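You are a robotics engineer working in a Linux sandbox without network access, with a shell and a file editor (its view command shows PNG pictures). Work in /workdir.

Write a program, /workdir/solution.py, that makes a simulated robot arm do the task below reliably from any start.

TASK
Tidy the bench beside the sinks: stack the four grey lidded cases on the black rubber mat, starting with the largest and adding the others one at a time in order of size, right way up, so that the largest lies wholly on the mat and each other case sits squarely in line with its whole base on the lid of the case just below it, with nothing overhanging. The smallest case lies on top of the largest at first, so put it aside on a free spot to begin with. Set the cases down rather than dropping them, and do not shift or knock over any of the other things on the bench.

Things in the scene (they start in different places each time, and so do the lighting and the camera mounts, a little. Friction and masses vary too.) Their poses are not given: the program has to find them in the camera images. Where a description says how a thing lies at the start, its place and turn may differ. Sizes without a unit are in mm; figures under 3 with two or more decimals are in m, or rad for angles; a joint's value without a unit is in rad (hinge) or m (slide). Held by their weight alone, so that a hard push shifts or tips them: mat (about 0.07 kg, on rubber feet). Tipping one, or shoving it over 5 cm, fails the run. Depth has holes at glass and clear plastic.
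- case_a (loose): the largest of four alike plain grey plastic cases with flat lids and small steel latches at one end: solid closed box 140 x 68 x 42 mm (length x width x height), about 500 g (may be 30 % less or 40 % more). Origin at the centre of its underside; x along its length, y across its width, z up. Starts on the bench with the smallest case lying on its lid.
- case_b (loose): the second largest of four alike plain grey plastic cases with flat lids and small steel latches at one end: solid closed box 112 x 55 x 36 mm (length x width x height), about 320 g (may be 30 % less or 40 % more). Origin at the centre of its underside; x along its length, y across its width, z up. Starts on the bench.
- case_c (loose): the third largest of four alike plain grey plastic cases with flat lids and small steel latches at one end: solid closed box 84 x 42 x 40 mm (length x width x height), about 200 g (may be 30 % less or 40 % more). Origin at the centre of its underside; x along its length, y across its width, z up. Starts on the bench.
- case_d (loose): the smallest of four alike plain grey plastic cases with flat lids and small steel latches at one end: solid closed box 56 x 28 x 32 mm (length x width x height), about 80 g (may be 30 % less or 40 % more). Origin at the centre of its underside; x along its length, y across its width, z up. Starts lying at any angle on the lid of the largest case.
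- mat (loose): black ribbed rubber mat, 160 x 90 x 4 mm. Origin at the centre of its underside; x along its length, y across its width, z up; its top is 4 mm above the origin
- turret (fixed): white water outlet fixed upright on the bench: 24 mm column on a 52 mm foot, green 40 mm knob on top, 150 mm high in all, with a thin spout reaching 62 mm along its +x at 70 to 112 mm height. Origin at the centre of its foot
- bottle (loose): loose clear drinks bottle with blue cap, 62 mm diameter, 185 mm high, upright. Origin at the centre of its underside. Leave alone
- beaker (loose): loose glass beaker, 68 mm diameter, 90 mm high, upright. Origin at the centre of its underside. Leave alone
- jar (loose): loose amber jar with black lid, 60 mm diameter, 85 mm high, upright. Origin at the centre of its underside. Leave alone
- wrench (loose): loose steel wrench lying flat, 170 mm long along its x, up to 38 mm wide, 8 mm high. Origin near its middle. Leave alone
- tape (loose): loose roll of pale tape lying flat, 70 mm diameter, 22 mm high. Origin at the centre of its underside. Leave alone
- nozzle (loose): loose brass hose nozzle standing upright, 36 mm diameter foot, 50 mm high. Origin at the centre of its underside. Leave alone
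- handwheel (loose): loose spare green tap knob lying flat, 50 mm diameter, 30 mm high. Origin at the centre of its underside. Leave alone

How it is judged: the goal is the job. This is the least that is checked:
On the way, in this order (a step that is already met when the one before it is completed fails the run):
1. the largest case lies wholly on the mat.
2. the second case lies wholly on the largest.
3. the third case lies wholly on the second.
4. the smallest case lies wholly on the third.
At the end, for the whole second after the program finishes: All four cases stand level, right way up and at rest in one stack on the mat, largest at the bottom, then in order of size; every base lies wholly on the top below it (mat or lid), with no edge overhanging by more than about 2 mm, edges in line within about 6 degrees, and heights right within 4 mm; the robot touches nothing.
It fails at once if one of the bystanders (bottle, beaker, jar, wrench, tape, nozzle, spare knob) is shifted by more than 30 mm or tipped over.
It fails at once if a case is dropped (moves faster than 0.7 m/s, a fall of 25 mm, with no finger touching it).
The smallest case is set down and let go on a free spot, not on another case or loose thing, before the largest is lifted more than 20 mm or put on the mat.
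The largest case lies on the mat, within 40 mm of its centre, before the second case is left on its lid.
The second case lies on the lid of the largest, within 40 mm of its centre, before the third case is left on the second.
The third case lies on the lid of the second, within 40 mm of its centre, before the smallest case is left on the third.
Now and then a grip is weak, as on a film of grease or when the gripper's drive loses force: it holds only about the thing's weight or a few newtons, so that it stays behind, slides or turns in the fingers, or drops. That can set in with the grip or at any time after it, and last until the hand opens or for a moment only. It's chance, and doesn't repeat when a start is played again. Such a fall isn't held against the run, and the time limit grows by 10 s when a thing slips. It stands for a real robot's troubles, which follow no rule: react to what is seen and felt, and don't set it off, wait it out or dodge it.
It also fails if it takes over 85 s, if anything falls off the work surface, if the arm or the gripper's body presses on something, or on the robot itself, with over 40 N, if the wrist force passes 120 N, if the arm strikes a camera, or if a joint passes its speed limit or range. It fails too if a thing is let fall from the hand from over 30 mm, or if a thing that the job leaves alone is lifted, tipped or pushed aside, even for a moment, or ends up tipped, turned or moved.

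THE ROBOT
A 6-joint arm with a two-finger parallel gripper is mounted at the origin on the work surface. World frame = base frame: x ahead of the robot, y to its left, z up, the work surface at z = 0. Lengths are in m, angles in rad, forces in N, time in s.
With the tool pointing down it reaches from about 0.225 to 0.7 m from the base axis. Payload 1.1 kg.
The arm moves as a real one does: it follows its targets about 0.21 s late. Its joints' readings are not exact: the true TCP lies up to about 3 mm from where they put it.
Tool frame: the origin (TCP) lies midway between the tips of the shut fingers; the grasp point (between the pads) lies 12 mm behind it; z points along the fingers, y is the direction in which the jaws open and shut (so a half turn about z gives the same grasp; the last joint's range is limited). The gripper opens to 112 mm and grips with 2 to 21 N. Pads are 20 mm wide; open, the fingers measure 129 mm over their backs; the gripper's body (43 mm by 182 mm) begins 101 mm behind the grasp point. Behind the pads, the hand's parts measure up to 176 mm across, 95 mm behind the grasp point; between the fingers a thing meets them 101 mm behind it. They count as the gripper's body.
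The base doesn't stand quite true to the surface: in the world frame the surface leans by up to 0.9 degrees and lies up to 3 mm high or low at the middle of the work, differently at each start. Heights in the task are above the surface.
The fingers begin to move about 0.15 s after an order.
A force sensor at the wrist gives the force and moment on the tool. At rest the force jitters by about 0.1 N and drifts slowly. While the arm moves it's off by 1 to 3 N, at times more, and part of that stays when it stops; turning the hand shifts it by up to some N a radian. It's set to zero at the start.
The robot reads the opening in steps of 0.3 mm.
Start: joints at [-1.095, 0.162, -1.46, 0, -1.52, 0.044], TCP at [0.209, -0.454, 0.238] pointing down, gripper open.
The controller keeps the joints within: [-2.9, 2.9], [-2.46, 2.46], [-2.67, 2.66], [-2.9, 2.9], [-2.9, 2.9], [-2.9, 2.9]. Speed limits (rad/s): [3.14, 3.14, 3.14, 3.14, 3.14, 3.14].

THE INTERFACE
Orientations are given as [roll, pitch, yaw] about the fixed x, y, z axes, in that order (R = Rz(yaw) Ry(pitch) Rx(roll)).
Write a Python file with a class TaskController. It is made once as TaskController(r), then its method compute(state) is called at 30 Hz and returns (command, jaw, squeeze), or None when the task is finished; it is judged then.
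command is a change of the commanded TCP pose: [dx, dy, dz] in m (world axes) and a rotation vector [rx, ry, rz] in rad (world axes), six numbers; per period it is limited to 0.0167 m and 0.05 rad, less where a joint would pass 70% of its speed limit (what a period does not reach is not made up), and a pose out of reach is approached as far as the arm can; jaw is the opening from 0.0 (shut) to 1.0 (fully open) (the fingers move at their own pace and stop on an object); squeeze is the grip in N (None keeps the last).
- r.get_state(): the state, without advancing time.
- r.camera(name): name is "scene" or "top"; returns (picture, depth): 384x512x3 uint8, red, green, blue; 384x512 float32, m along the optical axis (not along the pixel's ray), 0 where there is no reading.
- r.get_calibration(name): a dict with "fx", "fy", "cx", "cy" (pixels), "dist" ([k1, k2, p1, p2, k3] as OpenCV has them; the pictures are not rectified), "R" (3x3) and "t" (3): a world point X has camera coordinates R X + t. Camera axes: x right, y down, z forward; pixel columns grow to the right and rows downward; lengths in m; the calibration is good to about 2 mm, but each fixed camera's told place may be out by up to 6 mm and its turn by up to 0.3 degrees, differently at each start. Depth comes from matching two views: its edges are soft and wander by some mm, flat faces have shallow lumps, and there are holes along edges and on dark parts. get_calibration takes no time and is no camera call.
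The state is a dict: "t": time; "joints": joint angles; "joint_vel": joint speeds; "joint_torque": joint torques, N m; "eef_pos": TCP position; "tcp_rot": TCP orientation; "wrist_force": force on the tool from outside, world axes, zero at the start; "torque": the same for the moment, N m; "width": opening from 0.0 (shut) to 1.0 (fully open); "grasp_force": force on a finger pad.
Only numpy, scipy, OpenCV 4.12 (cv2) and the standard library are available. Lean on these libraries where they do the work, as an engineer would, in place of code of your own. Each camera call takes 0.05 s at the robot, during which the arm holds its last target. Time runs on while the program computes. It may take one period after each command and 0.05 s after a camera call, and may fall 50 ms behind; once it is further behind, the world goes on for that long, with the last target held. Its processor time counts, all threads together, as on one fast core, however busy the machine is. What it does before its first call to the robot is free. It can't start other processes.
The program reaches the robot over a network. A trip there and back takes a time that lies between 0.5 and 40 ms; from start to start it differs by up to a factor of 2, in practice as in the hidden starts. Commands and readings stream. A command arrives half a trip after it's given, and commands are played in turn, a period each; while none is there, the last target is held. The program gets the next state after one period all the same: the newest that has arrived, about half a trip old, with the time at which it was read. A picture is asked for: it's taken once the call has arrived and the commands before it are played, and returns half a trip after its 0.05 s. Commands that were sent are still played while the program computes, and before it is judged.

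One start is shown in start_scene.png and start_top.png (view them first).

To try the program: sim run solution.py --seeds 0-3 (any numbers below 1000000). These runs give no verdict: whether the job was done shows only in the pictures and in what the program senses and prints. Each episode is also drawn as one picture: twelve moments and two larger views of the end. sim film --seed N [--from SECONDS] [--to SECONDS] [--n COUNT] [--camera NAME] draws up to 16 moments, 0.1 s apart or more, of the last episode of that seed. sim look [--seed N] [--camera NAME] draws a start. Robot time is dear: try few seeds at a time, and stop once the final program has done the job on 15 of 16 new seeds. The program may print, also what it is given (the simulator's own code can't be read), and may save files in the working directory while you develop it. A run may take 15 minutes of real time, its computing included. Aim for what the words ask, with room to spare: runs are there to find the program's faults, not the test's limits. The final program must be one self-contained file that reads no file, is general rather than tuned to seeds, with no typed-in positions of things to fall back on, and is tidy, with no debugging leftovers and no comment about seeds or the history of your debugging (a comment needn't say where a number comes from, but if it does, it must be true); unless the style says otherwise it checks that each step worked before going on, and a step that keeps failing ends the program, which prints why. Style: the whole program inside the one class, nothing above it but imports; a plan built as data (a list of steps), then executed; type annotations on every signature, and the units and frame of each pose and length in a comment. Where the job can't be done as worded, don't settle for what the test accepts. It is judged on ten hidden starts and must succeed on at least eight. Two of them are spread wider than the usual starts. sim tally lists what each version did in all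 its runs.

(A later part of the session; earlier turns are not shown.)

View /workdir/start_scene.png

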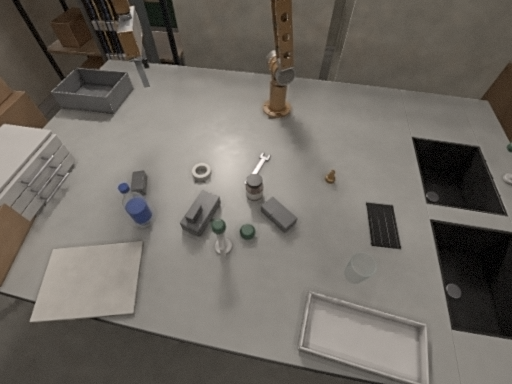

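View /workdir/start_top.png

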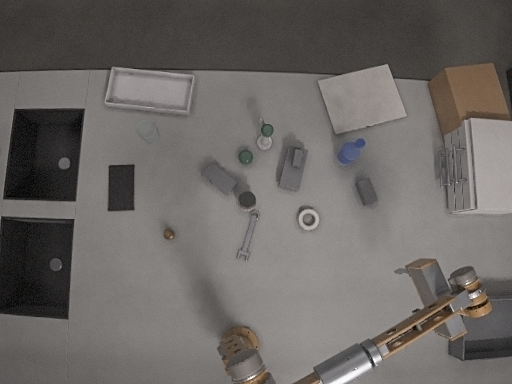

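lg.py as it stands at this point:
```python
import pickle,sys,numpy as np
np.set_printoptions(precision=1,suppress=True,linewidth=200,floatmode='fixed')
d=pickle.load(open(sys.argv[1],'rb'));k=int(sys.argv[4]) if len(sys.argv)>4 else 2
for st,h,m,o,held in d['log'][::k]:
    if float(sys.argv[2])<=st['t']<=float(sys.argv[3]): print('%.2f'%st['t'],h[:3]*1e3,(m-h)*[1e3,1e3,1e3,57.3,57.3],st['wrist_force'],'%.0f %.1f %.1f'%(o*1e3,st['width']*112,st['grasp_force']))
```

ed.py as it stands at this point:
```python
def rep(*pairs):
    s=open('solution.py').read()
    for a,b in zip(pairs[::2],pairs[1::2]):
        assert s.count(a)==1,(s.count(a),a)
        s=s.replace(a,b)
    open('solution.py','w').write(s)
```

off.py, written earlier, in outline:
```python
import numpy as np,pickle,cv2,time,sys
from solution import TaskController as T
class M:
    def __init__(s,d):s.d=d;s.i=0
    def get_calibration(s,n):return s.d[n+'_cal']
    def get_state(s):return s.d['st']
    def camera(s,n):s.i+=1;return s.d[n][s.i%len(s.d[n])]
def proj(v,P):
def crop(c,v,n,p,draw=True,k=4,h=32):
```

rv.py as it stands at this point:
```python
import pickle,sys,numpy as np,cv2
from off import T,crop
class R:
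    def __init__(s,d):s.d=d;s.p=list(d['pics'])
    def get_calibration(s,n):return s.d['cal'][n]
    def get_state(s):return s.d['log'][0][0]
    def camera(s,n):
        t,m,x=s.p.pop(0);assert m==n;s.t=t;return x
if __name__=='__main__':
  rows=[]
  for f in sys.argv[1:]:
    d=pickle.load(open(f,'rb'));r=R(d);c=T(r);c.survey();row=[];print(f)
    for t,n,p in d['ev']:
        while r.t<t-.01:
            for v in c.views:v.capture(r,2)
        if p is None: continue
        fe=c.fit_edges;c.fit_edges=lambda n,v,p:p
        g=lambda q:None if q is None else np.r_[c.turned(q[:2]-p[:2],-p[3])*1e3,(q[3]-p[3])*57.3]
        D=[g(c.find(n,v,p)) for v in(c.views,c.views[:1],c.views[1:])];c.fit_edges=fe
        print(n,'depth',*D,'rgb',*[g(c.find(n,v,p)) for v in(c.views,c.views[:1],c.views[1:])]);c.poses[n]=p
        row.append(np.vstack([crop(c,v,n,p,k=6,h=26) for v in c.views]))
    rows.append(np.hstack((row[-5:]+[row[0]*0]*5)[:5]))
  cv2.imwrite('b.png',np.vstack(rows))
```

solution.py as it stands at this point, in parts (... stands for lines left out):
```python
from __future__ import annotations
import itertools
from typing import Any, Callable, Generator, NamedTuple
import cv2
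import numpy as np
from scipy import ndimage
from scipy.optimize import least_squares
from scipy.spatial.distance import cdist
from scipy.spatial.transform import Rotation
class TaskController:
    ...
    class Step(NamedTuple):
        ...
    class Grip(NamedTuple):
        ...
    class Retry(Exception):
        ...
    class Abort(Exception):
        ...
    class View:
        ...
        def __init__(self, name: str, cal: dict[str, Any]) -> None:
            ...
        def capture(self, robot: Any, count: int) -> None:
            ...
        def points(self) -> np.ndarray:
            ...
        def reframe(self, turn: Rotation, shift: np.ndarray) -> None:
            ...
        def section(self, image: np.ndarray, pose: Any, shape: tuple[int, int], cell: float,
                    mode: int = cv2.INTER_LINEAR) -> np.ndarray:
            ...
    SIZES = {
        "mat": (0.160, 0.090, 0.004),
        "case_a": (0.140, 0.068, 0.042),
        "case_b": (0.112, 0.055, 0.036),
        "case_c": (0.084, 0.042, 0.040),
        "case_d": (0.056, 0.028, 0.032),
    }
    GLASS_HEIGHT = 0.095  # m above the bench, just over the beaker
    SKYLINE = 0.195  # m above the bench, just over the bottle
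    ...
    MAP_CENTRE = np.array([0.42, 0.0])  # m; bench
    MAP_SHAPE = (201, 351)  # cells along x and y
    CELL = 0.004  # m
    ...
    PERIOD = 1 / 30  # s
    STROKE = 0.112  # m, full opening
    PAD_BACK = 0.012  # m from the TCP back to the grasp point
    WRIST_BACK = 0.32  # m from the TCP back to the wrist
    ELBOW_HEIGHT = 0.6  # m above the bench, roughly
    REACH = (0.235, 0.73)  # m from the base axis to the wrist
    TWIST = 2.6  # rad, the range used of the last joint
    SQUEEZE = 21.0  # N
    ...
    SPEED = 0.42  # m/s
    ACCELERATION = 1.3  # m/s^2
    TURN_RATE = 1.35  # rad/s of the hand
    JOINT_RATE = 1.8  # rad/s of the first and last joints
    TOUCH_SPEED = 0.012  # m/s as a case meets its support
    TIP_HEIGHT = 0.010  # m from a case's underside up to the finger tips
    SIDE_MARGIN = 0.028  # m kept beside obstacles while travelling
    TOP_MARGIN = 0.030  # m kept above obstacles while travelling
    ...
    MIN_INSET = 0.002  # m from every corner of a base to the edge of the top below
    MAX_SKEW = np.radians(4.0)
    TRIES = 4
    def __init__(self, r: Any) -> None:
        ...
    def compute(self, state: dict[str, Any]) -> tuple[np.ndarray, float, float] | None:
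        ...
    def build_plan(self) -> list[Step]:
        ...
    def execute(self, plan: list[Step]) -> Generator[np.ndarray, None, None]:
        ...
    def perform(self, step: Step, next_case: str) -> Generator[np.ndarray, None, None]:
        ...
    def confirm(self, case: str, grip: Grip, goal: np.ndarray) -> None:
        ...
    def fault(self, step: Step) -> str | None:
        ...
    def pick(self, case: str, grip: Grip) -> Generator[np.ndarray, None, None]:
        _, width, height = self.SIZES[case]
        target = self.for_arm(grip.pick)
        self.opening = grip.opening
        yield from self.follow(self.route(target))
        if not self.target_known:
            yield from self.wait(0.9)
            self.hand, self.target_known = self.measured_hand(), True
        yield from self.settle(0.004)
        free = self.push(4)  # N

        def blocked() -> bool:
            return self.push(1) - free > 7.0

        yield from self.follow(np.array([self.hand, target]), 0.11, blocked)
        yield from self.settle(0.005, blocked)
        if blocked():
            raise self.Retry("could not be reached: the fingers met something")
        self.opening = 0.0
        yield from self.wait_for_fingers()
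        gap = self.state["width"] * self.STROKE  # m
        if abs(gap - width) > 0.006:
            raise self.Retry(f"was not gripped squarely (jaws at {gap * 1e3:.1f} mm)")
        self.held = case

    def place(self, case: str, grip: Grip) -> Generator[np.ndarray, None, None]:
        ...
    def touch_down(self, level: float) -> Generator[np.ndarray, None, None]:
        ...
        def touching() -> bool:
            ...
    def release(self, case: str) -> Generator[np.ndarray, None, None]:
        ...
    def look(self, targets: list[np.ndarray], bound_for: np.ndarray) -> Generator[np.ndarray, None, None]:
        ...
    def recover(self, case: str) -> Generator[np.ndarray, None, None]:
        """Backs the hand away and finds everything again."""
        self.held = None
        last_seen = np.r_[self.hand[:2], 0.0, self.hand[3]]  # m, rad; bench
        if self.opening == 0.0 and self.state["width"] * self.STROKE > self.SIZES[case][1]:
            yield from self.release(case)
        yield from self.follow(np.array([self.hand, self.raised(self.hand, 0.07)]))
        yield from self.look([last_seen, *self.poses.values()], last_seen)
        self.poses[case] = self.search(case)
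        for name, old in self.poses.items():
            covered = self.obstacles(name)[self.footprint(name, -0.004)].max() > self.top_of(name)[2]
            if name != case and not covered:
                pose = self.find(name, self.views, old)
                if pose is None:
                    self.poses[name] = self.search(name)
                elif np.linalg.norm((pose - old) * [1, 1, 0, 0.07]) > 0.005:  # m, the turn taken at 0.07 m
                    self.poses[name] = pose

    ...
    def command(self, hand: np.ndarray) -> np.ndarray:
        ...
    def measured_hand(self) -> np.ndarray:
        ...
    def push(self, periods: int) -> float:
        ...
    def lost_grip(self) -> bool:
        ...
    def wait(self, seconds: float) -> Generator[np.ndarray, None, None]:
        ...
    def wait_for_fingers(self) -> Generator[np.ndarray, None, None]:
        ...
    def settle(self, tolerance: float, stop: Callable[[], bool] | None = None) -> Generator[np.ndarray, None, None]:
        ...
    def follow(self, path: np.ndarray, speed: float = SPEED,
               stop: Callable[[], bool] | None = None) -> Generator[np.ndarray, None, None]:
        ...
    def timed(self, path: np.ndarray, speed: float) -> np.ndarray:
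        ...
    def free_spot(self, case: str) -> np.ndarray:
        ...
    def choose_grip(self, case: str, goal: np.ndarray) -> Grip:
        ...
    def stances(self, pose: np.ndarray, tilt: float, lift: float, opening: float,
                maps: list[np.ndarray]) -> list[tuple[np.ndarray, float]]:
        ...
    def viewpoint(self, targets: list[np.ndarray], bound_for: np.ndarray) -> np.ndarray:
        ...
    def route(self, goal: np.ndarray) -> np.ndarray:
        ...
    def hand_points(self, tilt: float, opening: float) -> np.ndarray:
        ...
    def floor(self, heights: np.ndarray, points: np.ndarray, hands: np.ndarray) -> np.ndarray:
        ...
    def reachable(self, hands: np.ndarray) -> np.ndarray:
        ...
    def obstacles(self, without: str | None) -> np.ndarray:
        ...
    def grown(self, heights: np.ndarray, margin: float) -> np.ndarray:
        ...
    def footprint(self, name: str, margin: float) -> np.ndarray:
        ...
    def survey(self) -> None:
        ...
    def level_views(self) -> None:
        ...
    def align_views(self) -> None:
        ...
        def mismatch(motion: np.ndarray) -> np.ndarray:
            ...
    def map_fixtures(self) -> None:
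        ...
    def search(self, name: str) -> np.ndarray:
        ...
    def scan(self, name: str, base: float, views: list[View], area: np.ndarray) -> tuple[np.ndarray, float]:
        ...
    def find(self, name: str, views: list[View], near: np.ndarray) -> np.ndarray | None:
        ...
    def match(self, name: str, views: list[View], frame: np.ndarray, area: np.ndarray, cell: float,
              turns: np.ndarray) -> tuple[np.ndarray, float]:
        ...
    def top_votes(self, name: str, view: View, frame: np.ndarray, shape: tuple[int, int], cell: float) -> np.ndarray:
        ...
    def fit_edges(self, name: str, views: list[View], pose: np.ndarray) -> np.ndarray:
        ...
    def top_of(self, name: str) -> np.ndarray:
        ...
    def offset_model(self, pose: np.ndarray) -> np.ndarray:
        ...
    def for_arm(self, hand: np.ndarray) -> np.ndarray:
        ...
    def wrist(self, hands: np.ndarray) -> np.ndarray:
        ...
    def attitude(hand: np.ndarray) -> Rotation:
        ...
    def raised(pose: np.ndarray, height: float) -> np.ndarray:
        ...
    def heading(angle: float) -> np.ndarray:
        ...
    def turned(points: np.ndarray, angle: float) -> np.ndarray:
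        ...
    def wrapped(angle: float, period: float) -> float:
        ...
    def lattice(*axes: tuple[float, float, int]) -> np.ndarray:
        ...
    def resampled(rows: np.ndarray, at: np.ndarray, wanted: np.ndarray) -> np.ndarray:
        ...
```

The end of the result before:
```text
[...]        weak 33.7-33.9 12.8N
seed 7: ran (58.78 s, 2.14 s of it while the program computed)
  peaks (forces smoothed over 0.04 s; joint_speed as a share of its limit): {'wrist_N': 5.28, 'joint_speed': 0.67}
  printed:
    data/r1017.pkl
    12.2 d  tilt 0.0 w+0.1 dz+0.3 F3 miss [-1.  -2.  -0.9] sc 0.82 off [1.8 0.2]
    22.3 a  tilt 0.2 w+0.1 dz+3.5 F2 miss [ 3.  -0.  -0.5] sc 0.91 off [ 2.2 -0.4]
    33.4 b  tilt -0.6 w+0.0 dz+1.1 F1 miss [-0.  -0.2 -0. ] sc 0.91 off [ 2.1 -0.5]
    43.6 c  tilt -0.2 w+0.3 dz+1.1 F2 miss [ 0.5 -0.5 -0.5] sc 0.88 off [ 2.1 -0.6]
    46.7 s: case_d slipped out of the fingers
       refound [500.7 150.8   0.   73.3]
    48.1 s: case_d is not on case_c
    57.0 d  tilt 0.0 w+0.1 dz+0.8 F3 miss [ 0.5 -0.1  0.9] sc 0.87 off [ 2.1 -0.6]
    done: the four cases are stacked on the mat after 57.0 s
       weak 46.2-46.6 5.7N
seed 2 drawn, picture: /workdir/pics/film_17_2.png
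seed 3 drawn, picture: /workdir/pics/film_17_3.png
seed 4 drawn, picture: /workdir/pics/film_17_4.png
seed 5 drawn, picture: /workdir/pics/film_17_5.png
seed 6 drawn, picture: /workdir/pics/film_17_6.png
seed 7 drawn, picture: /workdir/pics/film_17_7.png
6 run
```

```bash
cd /workdir; python3 lg.py data/r177906.pkl 23 25.5 3; echo;python3 lg.py data/r170395.pkl 24.5 29.6 4; echo; python3 lg.py data/r170395.pkl 33 34 2; echo; python3 lg.py data/r1017.pkl 45.6 47 2; sim film --seed 7 --from 23 --to 30 --n 12
```

View /workdir/pics/film_17_7.png

```text
23.02 [ 416.2 -472.5   57.8] [-0.4  0.3  6.1  0.2 -0.2] [-0.3  0.0 -3.5] 0 68.1 21.0
23.12 [ 416.2 -472.5   50.9] [ 0.4  0.5 12.1  0.1 -0.1] [-0.5 -0.3 -2.9] 0 68.1 21.0
23.23 [ 416.2 -472.5   44.0] [ 1.5  1.7 16.7  0.2  0.0] [ 0.2 -0.1 -3.4] 0 68.1 21.0
23.32 [ 416.2 -472.5   37.2] [ 3.4  1.2 19.7  0.4 -0.2] [ 0.0  0.3 -3.6] 0 68.1 21.0
23.43 [ 416.2 -472.5   30.3] [ 3.5 -0.8 20.0  0.3 -0.4] [ 0.0 -0.8 -3.4] 0 68.1 21.0
23.52 [ 416.2 -472.5   23.4] [ 1.5  0.9 19.2  0.2 -0.0] [-0.7  0.2 -3.6] 0 68.1 21.0
23.62 [ 416.2 -472.5   21.0] [ 0.6  1.3 14.1  0.2  0.1] [ 0.3  0.3 -4.0] 0 68.1 21.0
23.73 [ 416.2 -472.5   21.0] [ 0.8  0.3  7.5  0.1 -0.1] [-0.1 -0.3 -3.8] 0 68.1 21.0
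23.82 [ 416.2 -472.5   21.0] [ 0.9 -0.4  3.0  0.1 -0.2] [ 0.1 -0.6 -3.8] 0 68.1 21.0
23.93 [ 416.2 -472.5   19.8] [ 0.2 -0.1  2.4  0.0 -0.1] [-0.3 -0.2 -3.8] 0 68.1 21.0
24.02 [ 416.2 -472.5   18.6] [ 0.1 -0.2  3.4  0.1 -0.1] [-0.5  0.2 -2.9] 0 68.1 21.0
24.12 [ 416.2 -472.5   17.4] [ 0.0 -0.2  4.4  0.2 -0.0] [ 0.2  0.5 -1.1] 0 68.1 21.0
24.23 [ 416.2 -472.5   16.2] [-0.0 -0.2  5.4  0.2 -0.0] [-0.9  1.2  1.2] 0 68.1 21.0
24.32 [ 416.2 -472.5   21.0] [-0.0 -0.4  0.0  0.2 -0.1] [-2.0  1.7  2.5] 0 68.1 21.0
24.43 [ 416.2 -472.5   21.0] [ 0.0 -0.4 -0.1  0.1 -0.1] [-3.0  2.9  6.9] 84 68.1 21.0
24.52 [ 416.2 -472.5   21.0] [ 0.0 -0.4 -0.1  0.1 -0.1] [-2.8  2.4  6.4] 84 68.1 21.0
24.62 [ 416.2 -472.5   21.0] [ 1.5 -2.0 -1.2 -0.2 -0.4] [ 0.4 -0.2  0.4] 84 73.7 0.0
24.73 [ 416.2 -472.5   21.0] [-0.0 -0.4 -1.3  0.0 -0.1] [-0.1 -0.3 -0.8] 84 82.6 0.0
24.82 [ 416.2 -472.5   27.3] [-0.9  0.5 -7.7  0.0  0.1] [-0.3 -0.0 -0.4] 84 84.0 0.0
24.93 [ 416.2 -472.5   46.2] [ -0.2  -0.2 -26.6   0.0  -0.0] [ 0.1  0.0 -0.4] 84 84.0 0.0
25.02 [ 416.4 -471.9   67.0] [ -1.8   0.6 -45.4  -0.0   0.3] [-0.1  0.6 -1.7] 84 84.2 0.0
25.12 [ 419.1 -465.7   75.1] [ -5.7  -4.1 -41.5  -0.6   0.7] [-0.4  0.9 -1.1] 84 84.2 0.0
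25.23 [ 426.8 -448.0   76.0] [-10.5 -24.4 -24.1  -2.1  -0.0] [-0.1  0.3  0.1] 84 84.2 0.0
25.32 [ 439.4 -419.1   76.0] [-23.2 -51.8 -10.4  -4.7  -0.2] [-0.8 -0.6 -0.8] 84 84.2 0.0
25.43 [ 455.9 -381.7   76.0] [-33.4 -78.8  -2.3  -7.5  -0.4] [ 0.2 -0.5  0.5] 84 84.2 0.0

24.61 [ 426.4 -266.6   10.0] [ 0.1 -0.1  9.8  0.0  0.0] [-1.1  0.2  0.3] 83 83.1 0.0
24.74 [ 426.4 -266.6   10.0] [ 0.1 -0.0  3.0  0.0  0.0] [-2.1 -0.8  0.2] 0 83.1 0.0
24.88 [ 426.4 -266.6   10.0] [ 0.3 -0.2  1.0  0.0 -0.0] [-1.6 -0.9  0.5] 0 83.1 0.0
25.01 [ 426.4 -266.6   10.0] [ 0.4 -0.2  0.5  0.0 -0.0] [-1.7 -0.6  0.5] 0 72.6 0.0
25.14 [ 426.4 -266.6   10.0] [0.0 0.1 0.3 0.0 0.0] [-4.2  2.5  1.6] 0 55.3 5.4
25.27 [ 426.4 -266.6   12.6] [ 0.0  0.1 -2.4  0.0  0.0] [-1.7 -0.4  1.0] 0 55.0 21.0
25.41 [ 426.4 -266.6   27.0] [  0.0   0.1 -16.7   0.0   0.0] [-1.7 -0.4  1.0] 0 55.0 21.0
25.54 [ 426.4 -266.6   41.4] [ -4.2   2.4 -30.0  -0.0   0.2] [-0.7 -0.8 -5.2] 0 55.0 20.9
25.68 [ 426.4 -266.6   44.0] [ -4.8   2.8 -21.1   0.0   0.2] [-1.4 -0.8 -4.0] 0 55.0 20.9
25.81 [ 426.4 -266.6   44.0] [ 0.3 -0.2 -7.2  0.0 -0.0] [-0.7 -0.4 -2.9] 0 55.0 20.9
25.94 [ 429.1 -265.8   44.0] [-2.8 -0.8 -2.5  0.2  0.0] [-1.5 -0.8 -3.7] 0 55.0 20.9
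26.07 [ 450.6 -259.6   44.0] [-24.1  -7.0  -1.0   2.1   0.0] [-2.0 -1.3 -4.3] 0 55.0 20.9
26.21 [ 492.9 -247.1   44.8] [-59.7 -17.4   0.5   6.0   0.1] [-1.7 -0.5 -4.3] 0 55.0 20.9
26.34 [ 537.4 -231.8   59.7] [-80.1 -26.8 -13.6  11.2   0.1] [-2.6 -0.3 -6.0] 0 55.0 20.9
26.48 [ 564.5 -215.2   70.6] [-69.3 -32.2 -20.1  16.3   0.1] [-2.8 -1.2 -4.5] 0 55.0 20.9
26.61 [ 578.3 -193.1   77.5] [-42.1 -40.6 -15.1  19.0  -0.2] [-0.5 -1.3 -2.8] 0 55.0 20.9
26.74 [ 598.6 -159.5   85.9] [-36.9 -55.0 -14.5  19.3  -0.3] [-0.3 -0.3 -3.9] 0 55.0 20.9
26.88 [ 633.9 -117.5   86.0] [-54.3 -73.7  -6.1  16.9  -0.1] [-1.3 -2.3 -2.9] 0 55.0 20.9
27.01 [665.5 -86.1  86.0] [-61.5 -71.6   0.2  11.9   0.0] [-0.9  0.8  0.1] 0 55.0 21.0
27.14 [682.0 -71.0  86.0] [-46.1 -49.0   1.3   7.0   0.0] [ 0.1  1.4 -3.8] 0 55.0 21.0
27.27 [684.2 -69.0  86.0] [-19.4 -18.5   1.8   3.2  -0.3] [-0.5  1.1 -3.1] 0 55.0 21.0
27.41 [684.2 -69.0  86.0] [-5.6 -3.2  1.2  1.1 -0.3] [-0.9  1.0 -4.0] 0 55.0 21.0
27.54 [684.2 -69.0  85.1] [-1.3  0.8  1.7  0.4 -0.1] [-1.0  0.5 -4.2] 0 55.0 21.0
27.68 [684.2 -69.0  76.7] [-0.2  0.6  9.6  0.1 -0.1] [-0.6 -0.0 -3.8] 0 55.0 21.0
27.81 [684.2 -69.0  67.8] [ 0.1  0.6 16.4  0.0  0.0] [-1.2  0.0 -3.7] 0 55.0 21.0
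27.94 [684.2 -69.0  63.0] [ 1.6  0.1 15.2 -0.0 -0.2] [-1.0 -0.3 -3.4] 0 55.0 21.0
28.07 [684.2 -69.0  63.0] [ 1.6 -0.2  6.0 -0.0 -0.2] [-0.8  0.2 -4.0] 0 55.0 21.0
28.21 [684.2 -69.0  62.2] [-0.8 -0.2  2.4 -0.1  0.2] [-0.6  0.1 -3.8] 0 55.0 21.0
28.34 [684.2 -69.0  60.6] [ 0.2 -0.3  3.2 -0.0  0.0] [-0.3  0.4 -3.2] 0 55.0 21.0
28.48 [684.2 -69.0  59.0] [ 0.5 -0.4  4.6 -0.0 -0.1] [-1.1  0.3 -1.6] 0 55.0 21.0
28.61 [684.2 -69.0  57.4] [ 1.0 -0.5  6.1 -0.0 -0.2] [-2.2  0.4  0.8] 0 55.0 21.0
28.74 [684.2 -69.0  55.8] [ 1.3 -0.6  7.6 -0.0 -0.3] [-3.2  0.6  4.5] 0 55.0 21.0
28.88 [684.2 -69.0  54.2] [ 1.7 -0.7  9.2 -0.0 -0.4] [-4.1  0.5  7.6] 0 55.0 21.0
29.01 [684.2 -69.0  63.4] [ 2.1 -0.8 -0.0 -0.0 -0.5] [-4.8  0.8  9.8] 71 55.0 21.0
29.14 [684.2 -69.0  63.4] [ 2.1 -0.8  0.0 -0.0 -0.4] [-2.1  0.3  6.9] 71 55.0 21.0
29.27 [684.2 -69.0  63.4] [ 1.9 -0.8 -1.8  0.3 -0.4] [-1.2 -0.4  0.3] 71 65.3 0.0
29.41 [684.2 -69.0  74.6] [ -0.9  -0.4 -13.2   0.2   0.2] [-1.2  0.2  0.7] 71 70.6 0.0
29.54 [683.8 -69.0 101.8] [ -1.7  -0.2 -39.2   0.1   0.5] [-0.8  0.2 -0.1] 71 70.9 0.0

33.02 [533.1 157.2  10.0] [ 0.3 -0.1  0.3 -0.0 -0.0] [-1.5 -0.5  0.5] 0 42.0 21.0
33.09 [533.1 157.2  12.7] [ 0.3 -0.1 -2.4 -0.0 -0.0] [-1.3 -0.6  0.4] 0 42.0 21.0
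33.16 [533.1 157.2  19.5] [ 0.3 -0.1 -9.3 -0.0 -0.0] [-1.4 -0.5  0.2] 0 42.0 21.0
33.23 [533.1 157.2  27.1] [  0.3  -0.1 -16.8  -0.0  -0.0] [-1.2 -0.4  0.1] 0 42.0 21.0
33.29 [533.1 157.2  34.7] [ -0.9  -0.5 -24.3   0.0   0.2] [-1.1 -0.1 -0.2] 0 42.0 21.0
33.36 [533.1 157.2  42.2] [ -3.9  -1.4 -30.4   0.0   0.6] [-1.4 -0.9 -2.3] 0 42.0 21.0
33.42 [533.1 157.2  46.9] [ -6.0  -2.1 -30.0   0.0   1.0] [-3.1 -1.4 -1.8] 0 42.0 21.0
33.49 [533.1 157.2  48.0] [ -3.9  -1.3 -23.7   0.0   0.7] [-1.6 -0.1 -1.5] 0 42.0 21.0
33.56 [533.1 157.2  48.0] [ -0.8  -0.2 -15.6   0.0   0.1] [-1.2 -0.2 -1.3] 0 42.0 21.0
33.62 [533.1 157.2  48.0] [ 0.1  0.1 -8.8  0.0 -0.0] [-1.9 -0.7 -0.8] 0 42.0 21.0
33.69 [533.1 157.2  48.0] [ 0.3  0.2 -4.8  0.0 -0.1] [-1.7 -0.7 -0.9] 0 42.0 18.1
33.76 [533.1 157.2  49.2] [ 0.2  0.2 -3.8 -0.0 -0.0] [-1.3 -0.5 -1.2] 0 42.0 13.0
33.83 [533.1 157.2  54.4] [ 0.2  0.2 -7.8 -0.0 -0.0] [-1.3 -0.6 -0.5] 0 42.0 12.8
33.89 [533.1 157.2  65.7] [  0.0   0.1 -18.4  -0.0  -0.0] [-1.0 -0.7 -0.7] 0 42.0 12.7
33.96 [533.1 157.2  68.6] [ -0.0   0.0 -19.4   0.0   0.0] [-1.1 -0.6  0.6] 0 24.7 0.0

45.63 [496.1 152.8  10.0] [ 0.0 -0.6  2.4 -0.1  0.0] [-0.6 -0.7 -0.4] 0 55.9 0.0
45.70 [496.1 152.8  10.0] [ 0.2 -0.5  1.4 -0.1  0.0] [-0.7 -0.7 -0.1] 0 55.9 0.0
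45.77 [496.1 152.8  10.0] [ 0.3 -0.3  0.9 -0.0 -0.0] [-0.8 -0.1 -0.4] 0 55.9 0.0
45.83 [496.1 152.8  10.0] [ 0.3 -0.2  0.6 -0.0 -0.0] [-0.7 -0.2  0.1] 0 50.6 0.0
45.90 [496.1 152.8  10.0] [ 0.3 -0.1  0.4 -0.0 -0.0] [-0.8 -0.3 -0.1] 0 42.5 0.0
45.97 [496.1 152.8  10.0] [ 0.2 -0.0  0.3 -0.0 -0.0] [-0.8 -0.2 -0.1] 0 33.6 0.0
46.03 [496.1 152.8  10.0] [ 0.4 -0.1  0.3 -0.1 -0.0] [-0.7 -0.4  1.2] 0 28.1 20.8
46.10 [496.1 152.8  11.0] [ 0.3 -0.0 -0.7 -0.1 -0.0] [-1.1 -0.2  0.5] 0 28.1 20.8
46.17 [496.1 152.8  15.7] [ 0.3 -0.0 -5.4 -0.1 -0.0] [-0.8 -0.2  0.3] 0 28.1 20.8
46.23 [496.1 152.8  23.1] [  0.3  -0.0 -12.9  -0.1  -0.0] [-1.0 -0.6 -0.2] 0 28.1 6.7
46.30 [496.1 152.8  30.6] [  0.2  -0.0 -20.4  -0.1  -0.0] [-0.8 -0.5 -0.2] 0 28.1 5.7
46.37 [496.1 152.8  37.4] [ -0.3  -0.2 -26.5  -0.1   0.0] [-0.4 -0.1 -0.7] 0 28.1 5.7
46.43 [496.1 152.8  40.0] [ -2.9  -1.1 -25.6  -0.0   0.3] [-0.9 -0.7 -0.4] 0 28.1 5.7
46.50 [496.1 152.8  40.0] [ -3.9  -1.3 -19.5  -0.0   0.4] [-0.7 -0.4 -0.9] 0 28.1 5.7
46.57 [496.1 152.8  40.0] [ -2.6  -0.8 -12.8  -0.0   0.3] [-0.5  0.0 -0.7] 0 28.1 5.6
46.63 [496.1 152.8  40.0] [-1.5 -0.4 -7.1  0.0  0.2] [-1.5 -0.8 -0.3] 0 23.4 0.6
46.70 [496.1 152.8  42.9] [-0.3  0.1 -6.5  0.0  0.0] [-0.9 -0.3  0.2] 0 7.2 0.1
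46.77 [496.1 152.8  51.5] [ -0.2   0.1 -13.4   0.0   0.0] [-0.8 -0.4 -0.3] 0 1.7 0.0
46.83 [496.1 152.8  65.7] [ -0.4   0.0 -26.5   0.0   0.1] [-1.0 -0.1 -0.5] 0 0.6 0.0
46.90 [496.1 152.8  84.3] [ -0.8  -0.0 -42.8   0.0   0.1] [-1.6 -0.1 -1.2] 0 0.6 0.0
46.97 [496.1 152.8  98.5] [ -1.1  -0.1 -51.6   0.0   0.1] [-1.3 -1.1 -1.7] 0 0.6 0.0
picture: /workdir/pics/part_0_7.png
```

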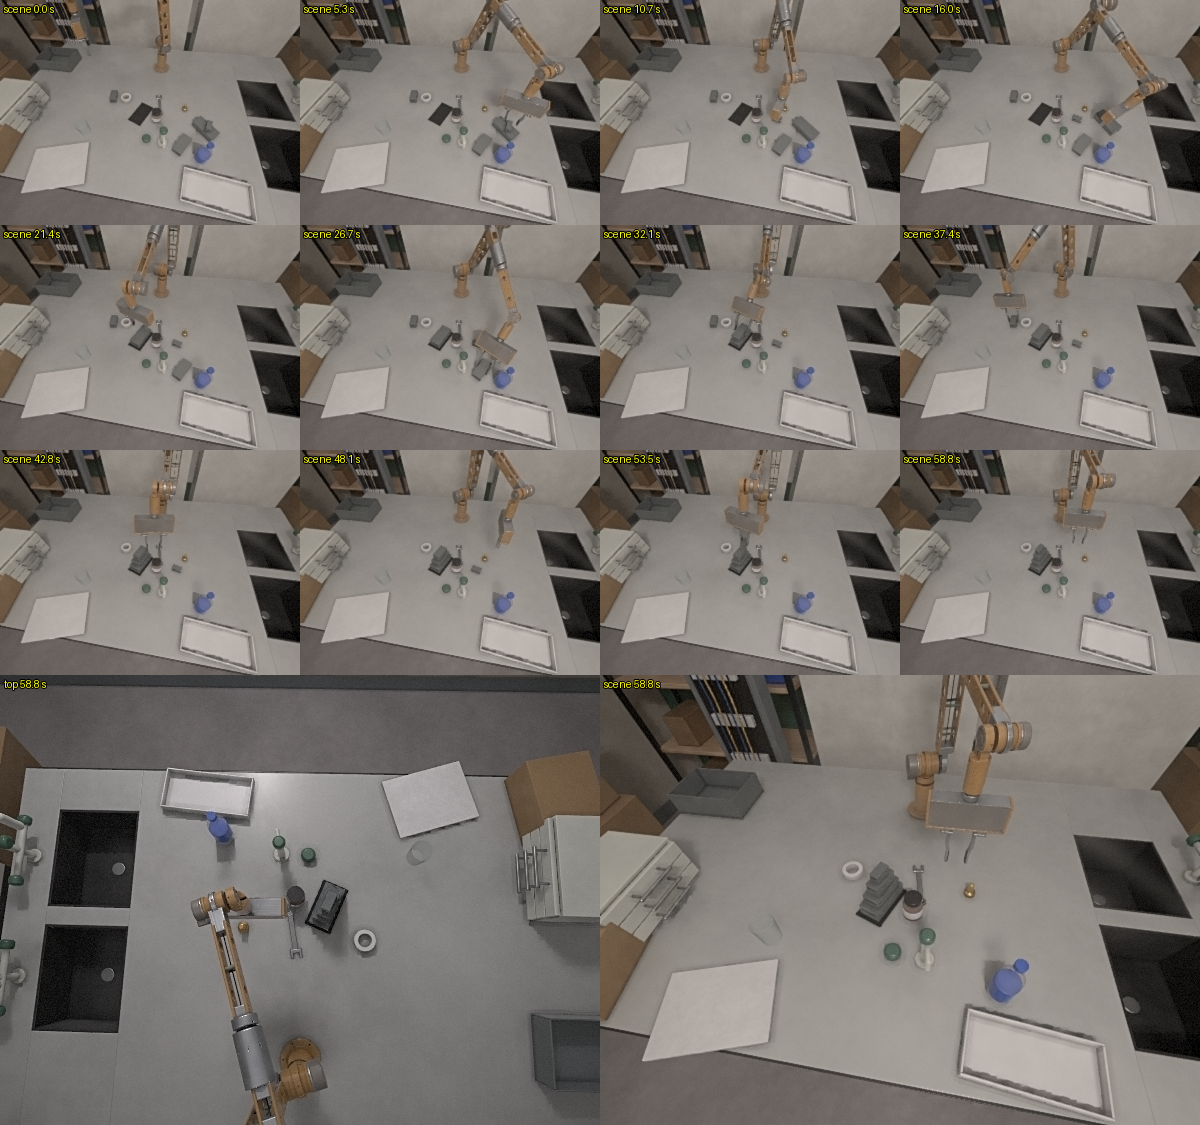

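```bash
cd /workdir; python3 - <<'E'
from ed import rep
rep('''        if self.opening == 0.0 and self.state["width"] * self.STROKE > self.SIZES[case][1]:
            yield from self.release(case)
''','',
'''        if abs(gap - width) > 0.006:
''','''        if not -0.0012 < gap - width < 0.003:
            yield from self.release(case)
''')
s=open('wrap.txt').read().replace("s.note=' tilt %.1f'%g.pick[4];return g","""H=s.obstacles(case);maps=[s.grown(H,s.CELL*n) for n in range(6)]
        cl=[4*int(sum(s.floor(m,s.hand_points(h[4],o),h)<=h[2]-.005 for m in maps))-4 for h,o in((g.pick,g.opening),(g.place,s.SIZES[case][1]+.016))]
        s.note=' tilt %.1f clr %s'%(g.pick[4],cl);return g""");open('wrap.txt','w').write(s)
E
cat > by.py <<'E'
import pickle,sys,numpy as np,cv2
from scipy import ndimage
from off import T,proj
from rv import R
tiles=[]
for f in sys.argv[1:]:
    d=pickle.load(open(f,'rb'));r=R(d);c=T(r);c.survey();g0=[v.grey.copy() for v in c.views];h0=[v.height.copy() for v in c.views]
    r.p=r.p[-4:]
    for v in c.views:v.capture(r,2)
    lab,n=ndimage.label(c.grown(c.fixtures,.004)>0);out=[]
    for i in range(1,n+1):
        m=lab==i;p=c.cells[m].mean(0);H=c.fixtures[m].max()
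        if not(.25<p[0]<.78 and abs(p[1])<.6):continue
        sh=[]
        for v,a,h in zip(c.views,g0,h0):
            u=proj(v,np.vstack([np.c_[c.cells[m],c.fixtures[m]*k] for k in(0,1)]));mask=np.zeros(a.shape,'u1');cv2.fillConvexPoly(mask,cv2.convexHull(u.round().astype('i4')),1)
            k=(mask>0)&~ndimage.binary_dilation(ndimage.binary_opening(abs(v.height-h)>.02,iterations=2),iterations=4)
            if k.sum()<.4*mask.sum():continue
            hp=lambda x:ndimage.gaussian_filter(np.log(x+5),.8)-ndimage.gaussian_filter(np.log(x+5),2.5)
            A,B=hp(a),hp(v.grey);gy,gx=np.gradient(A)
            x=np.linalg.lstsq(np.c_[gx[k],gy[k],A[k]],B[k])[0];sh.append((np.corrcoef(A[k],B[k])[0,1],np.hypot(*x[:2])*3.3))
        out.append('h%d:'%(H*1e3)+('%.2f/%.1f'%max(sh) if sh else 'hidden'))
    print(f,' '.join(out))
    t=[]
    for v in c.views:
        u=proj(v,d['poses']['mat'][None,:3]+[0,0,.06])[0];t.append(cv2.resize(np.clip(cv2.getRectSubPix(v.grey,(76,76),tuple(u.round()))*1.5,0,255).astype('u1'),None,fx=3,fy=3,interpolation=cv2.INTER_CUBIC))
    tiles.append(np.hstack(t))
while len(tiles)%4:tiles.append(tiles[0]*0)
cv2.imwrite('b.png',np.vstack([np.hstack(tiles[i:i+4]) for i in range(0,len(tiles),4)]))
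E
cat solution.py wrap.txt > dev.py; sim run dev.py --seeds 8-15 | tee o.txt | grep -v drawn; python3 by.py $(grep -o 'data/r.*pkl' o.txt) data/r{177906,40008,56361,8674,170395,1017}.pkl
```

View /workdir/b.png

```text
seed 8: ran (53.62 s, 1.38 s of it while the program computed)
  peaks (forces smoothed over 0.04 s; joint_speed as a share of its limit): {'wrist_N': 7.87, 'joint_speed': 0.55}
  printed:
    data/r329111.pkl
    12.6 d  tilt 0.0 clr [20, 20] w+0.1 dz-0.7 F4 miss [-5.5  0.2  2.5] sc 0.84 off [0.  3.1]
    21.9 a  tilt 0.0 clr [20, 20] w+0.1 dz-0.4 F1 miss [ 5.3  0.5 -0.7] sc 0.88 off [-1.2  4.8]
    31.9 b  tilt -0.4 clr [20, 20] w+0.0 dz+0.7 F2 miss [-2.   0.7 -0.4] sc 0.89 off [-1.4  5. ]
    43.4 c  tilt 0.0 clr [20, 20] w-0.0 dz-1.0 F2 miss [ 2.3 -0.6 -1.6] sc 0.86 off [-1.5  5.4]
    51.9 d  tilt 0.0 clr [20, 20] w+0.4 dz+0.5 F2 miss [ 1.5 -1.1 -2.4] sc 0.73 off [-1.3  5.3]
    done: the four cases are stacked on the mat after 51.9 s
seed 9: ran (55.09 s, 1.29 s of it while the program computed)
  peaks (forces smoothed over 0.04 s; joint_speed as a share of its limit): {'wrist_N': 7.32, 'joint_speed': 0.47}
  printed:
    data/r99247.pkl
    13.6 d  tilt 0.0 clr [20, 20] w+0.1 dz+1.1 F3 miss [-3.2 -1.5 -1. ] sc 0.86 off [-0.6 -2. ]
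    24.1 a  tilt 0.0 clr [20, 20] w+0.1 dz+1.9 F2 miss [-1.  -0.3 -0.3] sc 0.89 off [-0.6 -1.7]
    36.0 b  tilt 0.0 clr [20, 20] w+0.0 dz+2.2 F1 miss [-0.5 -1.  -0.4] sc 0.85 off [-0.7 -1.5]
    44.6 c  tilt 0.0 clr [20, 20] w-0.0 dz+1.3 F2 miss [0.7 0.  0. ] sc 0.88 off [-0.7 -1.5]
    53.3 d  tilt 0.0 clr [20, 20] w+0.1 dz+1.0 F3 miss [0.7 0.8 0.9] sc 0.84 off [-0.7 -1.5]
    done: the four cases are stacked on the mat after 53.3 s
seed 10: ran (52.32 s, 1.42 s of it while the program computed)
  peaks (forces smoothed over 0.04 s; joint_speed as a share of its limit): {'wrist_N': 4.64, 'joint_speed': 0.56}
  printed:
    data/r246306.pkl
    12.2 d  tilt 0.0 clr [20, 20] w+0.1 dz-0.2 F3 miss [ 3.2 -2.   0.9] sc 0.87 off [-1.6 -0.8]
    22.3 a  tilt 0.0 clr [20, 20] w+0.1 dz+0.2 F3 miss [4.3 1.  0. ] sc 0.89 off [-0.8 -2.4]
    32.3 b  tilt 0.0 clr [20, 20] w+0.0 dz-1.4 F2 miss [ 4.  -1.  -0.5] sc 0.87 off [-0.5 -3.6]
    41.6 c  tilt 0.0 clr [20, 20] w+0.3 dz-1.1 F3 miss [ 1.5 -0.5  0.5] sc 0.86 off [-0.4 -3.6]
    50.5 d  tilt 0.0 clr [20, 20] w+0.1 dz+0.7 F5 miss [-0.3 -0.5 -0. ] sc 0.82 off [-0.4 -3.6]
    done: the four cases are stacked on the mat after 50.5 s
seed 11: ran (58.43 s, 1.26 s of it while the program computed)
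  peaks (forces smoothed over 0.04 s; joint_speed as a share of its limit): {'wrist_N': 7.21, 'joint_speed': 0.57}
  printed:
    data/r142095.pkl
    14.2 d  tilt 0.0 clr [20, 20] w+0.1 dz+0.4 F7 miss [ 7.   7.8 -0.9] sc 0.87 off [6.  2.2]
    27.0 a  tilt 0.0 clr [20, 20] w+0.1 dz+1.2 F2 miss [-3.2  1.5 -0.3] sc 0.89 off [6.  3.7]
    36.1 b  tilt 0.0 clr [20, 20] w+0.0 dz+0.8 F3 miss [-0.7 -1.3  1.7] sc 0.89 off [6.  3.5]
    47.8 c  tilt 0.0 clr [20, 20] w-0.0 dz+0.8 F3 miss [-0.5 -0.   0. ] sc 0.87 off [6.  3.5]
    56.6 d  tilt 0.0 clr [20, 20] w+0.4 dz+0.8 F4 miss [-0.2 -0.7  0. ] sc 0.81 off [6.  3.4]
    done: the four cases are stacked on the mat after 56.6 s
seed 12: ran (59.17 s, 2.03 s of it while the program computed)
  peaks (forces smoothed over 0.04 s; joint_speed as a share of its limit): {'wrist_N': 6.59, 'joint_speed': 0.53}
  printed:
    data/r88843.pkl
    13.0 d  tilt 0.0 clr [20, 20] w+0.1 dz+0.1 F5 miss [-1.2 -0.5 -1.7] sc 0.83 off [-0.2 -0.6]
    24.9 a  tilt 0.6 clr [20, 4] w+0.1 dz+0.6 F2 miss [2.  1.5 0.7] sc 0.91 off [ 0.8 -0.3]
    35.6 b  tilt 0.0 clr [20, 20] w+0.0 dz+0.3 F2 miss [-2.8 -0.   0.4] sc 0.89 off [ 0.8 -0.8]
    38.4 s: case_c slipped out of the fingers
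       refound [595.2 200.1   0.    4.1]
    40.2 s: case_c is not on case_b
    49.6 c  tilt 0.0 clr [20, 20] w-0.0 dz+1.2 F3 miss [0.5 0.7 1.1] sc 0.89 off [ 0.8 -0.7]
    57.4 d  tilt 0.0 clr [20, 20] w+0.1 dz+0.3 F3 miss [1.7 0.7 0.9] sc 0.82 off [ 0.9 -0.9]
    done: the four cases are stacked on the mat after 57.4 s
       weak 38.0-38.4 9.8N
seed 13: ran (57.25 s, 2.07 s of it while the program computed)
  peaks (forces smoothed over 0.04 s; joint_speed as a share of its limit): {'wrist_N': 5.6, 'joint_speed': 0.58}
  printed:
    data/r97558.pkl
    11.6 d  tilt 0.0 clr [20, 20] w+0.1 dz-0.4 F2 miss [-4.8  0.8 -0.8] sc 0.86 off [-2.  -2.7]
    14.4 s: case_a slipped out of the fingers
       refound [ 549.1 -381.6    0.   136.9]
    15.9 s: case_a is not on mat
    25.4 a  tilt 0.0 clr [20, 20] w+0.1 dz-0.3 F2 miss [-0.5  2.5  0.3] sc 0.92 off [-1.1 -1.4]
    36.9 b  tilt -0.6 clr [4, 20] w+0.0 dz+0.7 F2 miss [ 0.5 -1.2  1.2] sc 0.91 off [-1.3 -1.6]
    46.1 c  tilt 0.0 clr [20, 20] w-0.0 dz-0.1 F1 miss [-0.2 -1.7  0.2] sc 0.88 off [-1.4 -1.8]
    55.5 d  tilt 0.0 clr [20, 20] w+0.1 dz+0.7 F4 miss [-1.8  0.   2.4] sc 0.87 off [-1.7 -1.8]
    done: the four cases are stacked on the mat after 55.5 s
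       weak 5.2-9.3 11.2N
seed 14: ran (52.34 s, 1.37 s of it while the program computed)
  peaks (forces smoothed over 0.04 s; joint_speed as a share of its limit): {'wrist_N': 6.7, 'joint_speed': 0.56}
  printed:
    data/r177457.pkl
    12.0 d  tilt 0.0 clr [20, 20] w+0.1 dz+0.2 F4 miss [ 2.  -1.2 -0.1] sc 0.85 off [ 1.2 -1.6]
    21.9 a  tilt 0.0 clr [20, 20] w+0.1 dz+0.4 F1 miss [-2.7  1.   0.5] sc 0.90 off [ 1.4 -2.6]
    32.2 b  tilt -0.2 clr [20, 20] w+0.0 dz-0.1 F2 miss [ 2.7 -2.3 -0.4] sc 0.90 off [ 2.  -2.9]
    42.4 c  tilt 0.0 clr [20, 20] w-0.0 dz-0.4 F2 miss [-1. -2.  0.] sc 0.85 off [ 1.8 -2.9]
    50.6 d  tilt 0.0 clr [20, 20] w+0.1 dz+0.6 F3 miss [-1.  -1.   0.9] sc 0.78 off [ 1.7 -2.7]
    done: the four cases are stacked on the mat after 50.6 s
seed 15: ran (56.68 s, 1.31 s of it while the program computed)
  peaks (forces smoothed over 0.04 s; joint_speed as a share of its limit): {'wrist_N': 6.31, 'joint_speed': 0.56}
  printed:
    data/r71331.pkl
    11.6 d  tilt 0.0 clr [20, 20] w+0.1 dz-0.4 F5 miss [ 1.3  0.5 -0.8] sc 0.87 off [0.5 0.4]
    21.5 a  tilt 0.0 clr [16, 20] w+0.1 dz-0.1 F2 miss [1.5 2.  0. ] sc 0.86 off [1.1 0.5]
    34.6 b  tilt 0.0 clr [20, 20] w+0.0 dz-0.8 F3 miss [-0.3 -0.2 -0.4] sc 0.89 off [1.1 0.5]
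    46.6 c  tilt 0.0 clr [20, 20] w-0.0 dz-1.6 F2 miss [ 0.8  1.2 -1.6] sc 0.88 off [1.3 0.5]
    54.9 d  tilt 0.0 clr [16, 20] w+0.1 dz+0.3 F4 miss [-0.1 -0.3  2.5] sc 0.79 off [1.3 0.5]
    done: the four cases are stacked on the mat after 54.9 s
8 run
data/r329111.pkl h89:0.97/0.3 h24:0.99/0.2 h44:0.97/0.6 h34:0.98/0.1 h95:0.96/0.1 h189:0.97/0.3 h149:0.98/0.3
data/r99247.pkl h9:0.95/1.2 h24:0.99/0.3 h89:0.96/0.3 h154:0.99/0.3 h34:0.99/0.2 h189:0.98/0.2 h95:0.99/0.2
data/r246306.pkl h49:0.97/0.1 h89:0.98/0.2 h24:0.98/0.1 h189:0.99/0.1 h34:0.99/0.1 h95:0.99/0.1 h154:1.00/0.0
data/r142095.pkl h9:0.98/0.3 h24:0.99/0.2 h49:0.94/0.3 h89:0.95/0.5 h189:0.97/0.4 h34:0.98/0.2 h95:0.97/0.4 h154:0.98/0.1
data/r88843.pkl h89:0.99/0.1 h24:0.96/0.0 h49:1.00/0.0 h34:1.00/0.1 h189:1.00/0.0 h95:0.99/0.1 h154:0.95/0.4
data/r97558.pkl h9:1.00/0.1 h24:0.99/0.1 h49:0.99/0.0 h89:0.99/0.0 h154:0.98/0.1 h95:0.99/0.1 h34:0.99/0.3 h184:1.00/0.0
data/r177457.pkl h89:1.00/0.1 h49:1.00/0.0 h184:0.99/0.1 h154:1.00/0.1 h95:0.99/0.0 h34:1.00/0.1
data/r71331.pkl h89:0.97/0.4 h49:0.98/0.3 h24:0.99/0.4 h159:0.99/0.5 h95:0.97/0.2 h34:0.99/0.2 h189:0.99/0.1
data/r177906.pkl h9:0.92/0.3 h24:1.00/0.2 h49:0.98/0.2 h89:0.97/0.2 h29:0.97/0.4 h189:0.99/0.0 h154:0.99/0.1 h95:0.99/0.2
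data/r40008.pkl h89:0.99/0.0 h24:1.00/0.0 h49:1.00/0.1 h95:1.00/0.1 h29:1.00/0.1 h154:1.00/0.1 h189:1.00/0.1
data/r56361.pkl h89:0.97/0.2 h24:0.98/0.1 h44:1.00/0.0 h34:0.96/0.4 h189:0.98/0.0 h95:0.82/1.3 h149:0.98/0.3
data/r8674.pkl h49:0.99/0.2 h89:0.98/0.1 h24:0.95/0.2 h34:1.00/0.1 h95:0.99/0.1 h189:1.00/0.0 h154:0.99/0.1
data/r170395.pkl h89:0.96/0.2 h24:1.00/0.1 h49:1.00/0.1 h154:0.99/0.1 h189:0.99/0.0 h95:0.99/0.2 h34:1.00/0.1
data/r1017.pkl h89:0.99/0.1 h24:1.00/0.1 h44:1.00/0.0 h95:0.99/0.0 h34:1.00/0.1 h154:0.99/0.2 h189:1.00/0.0
```

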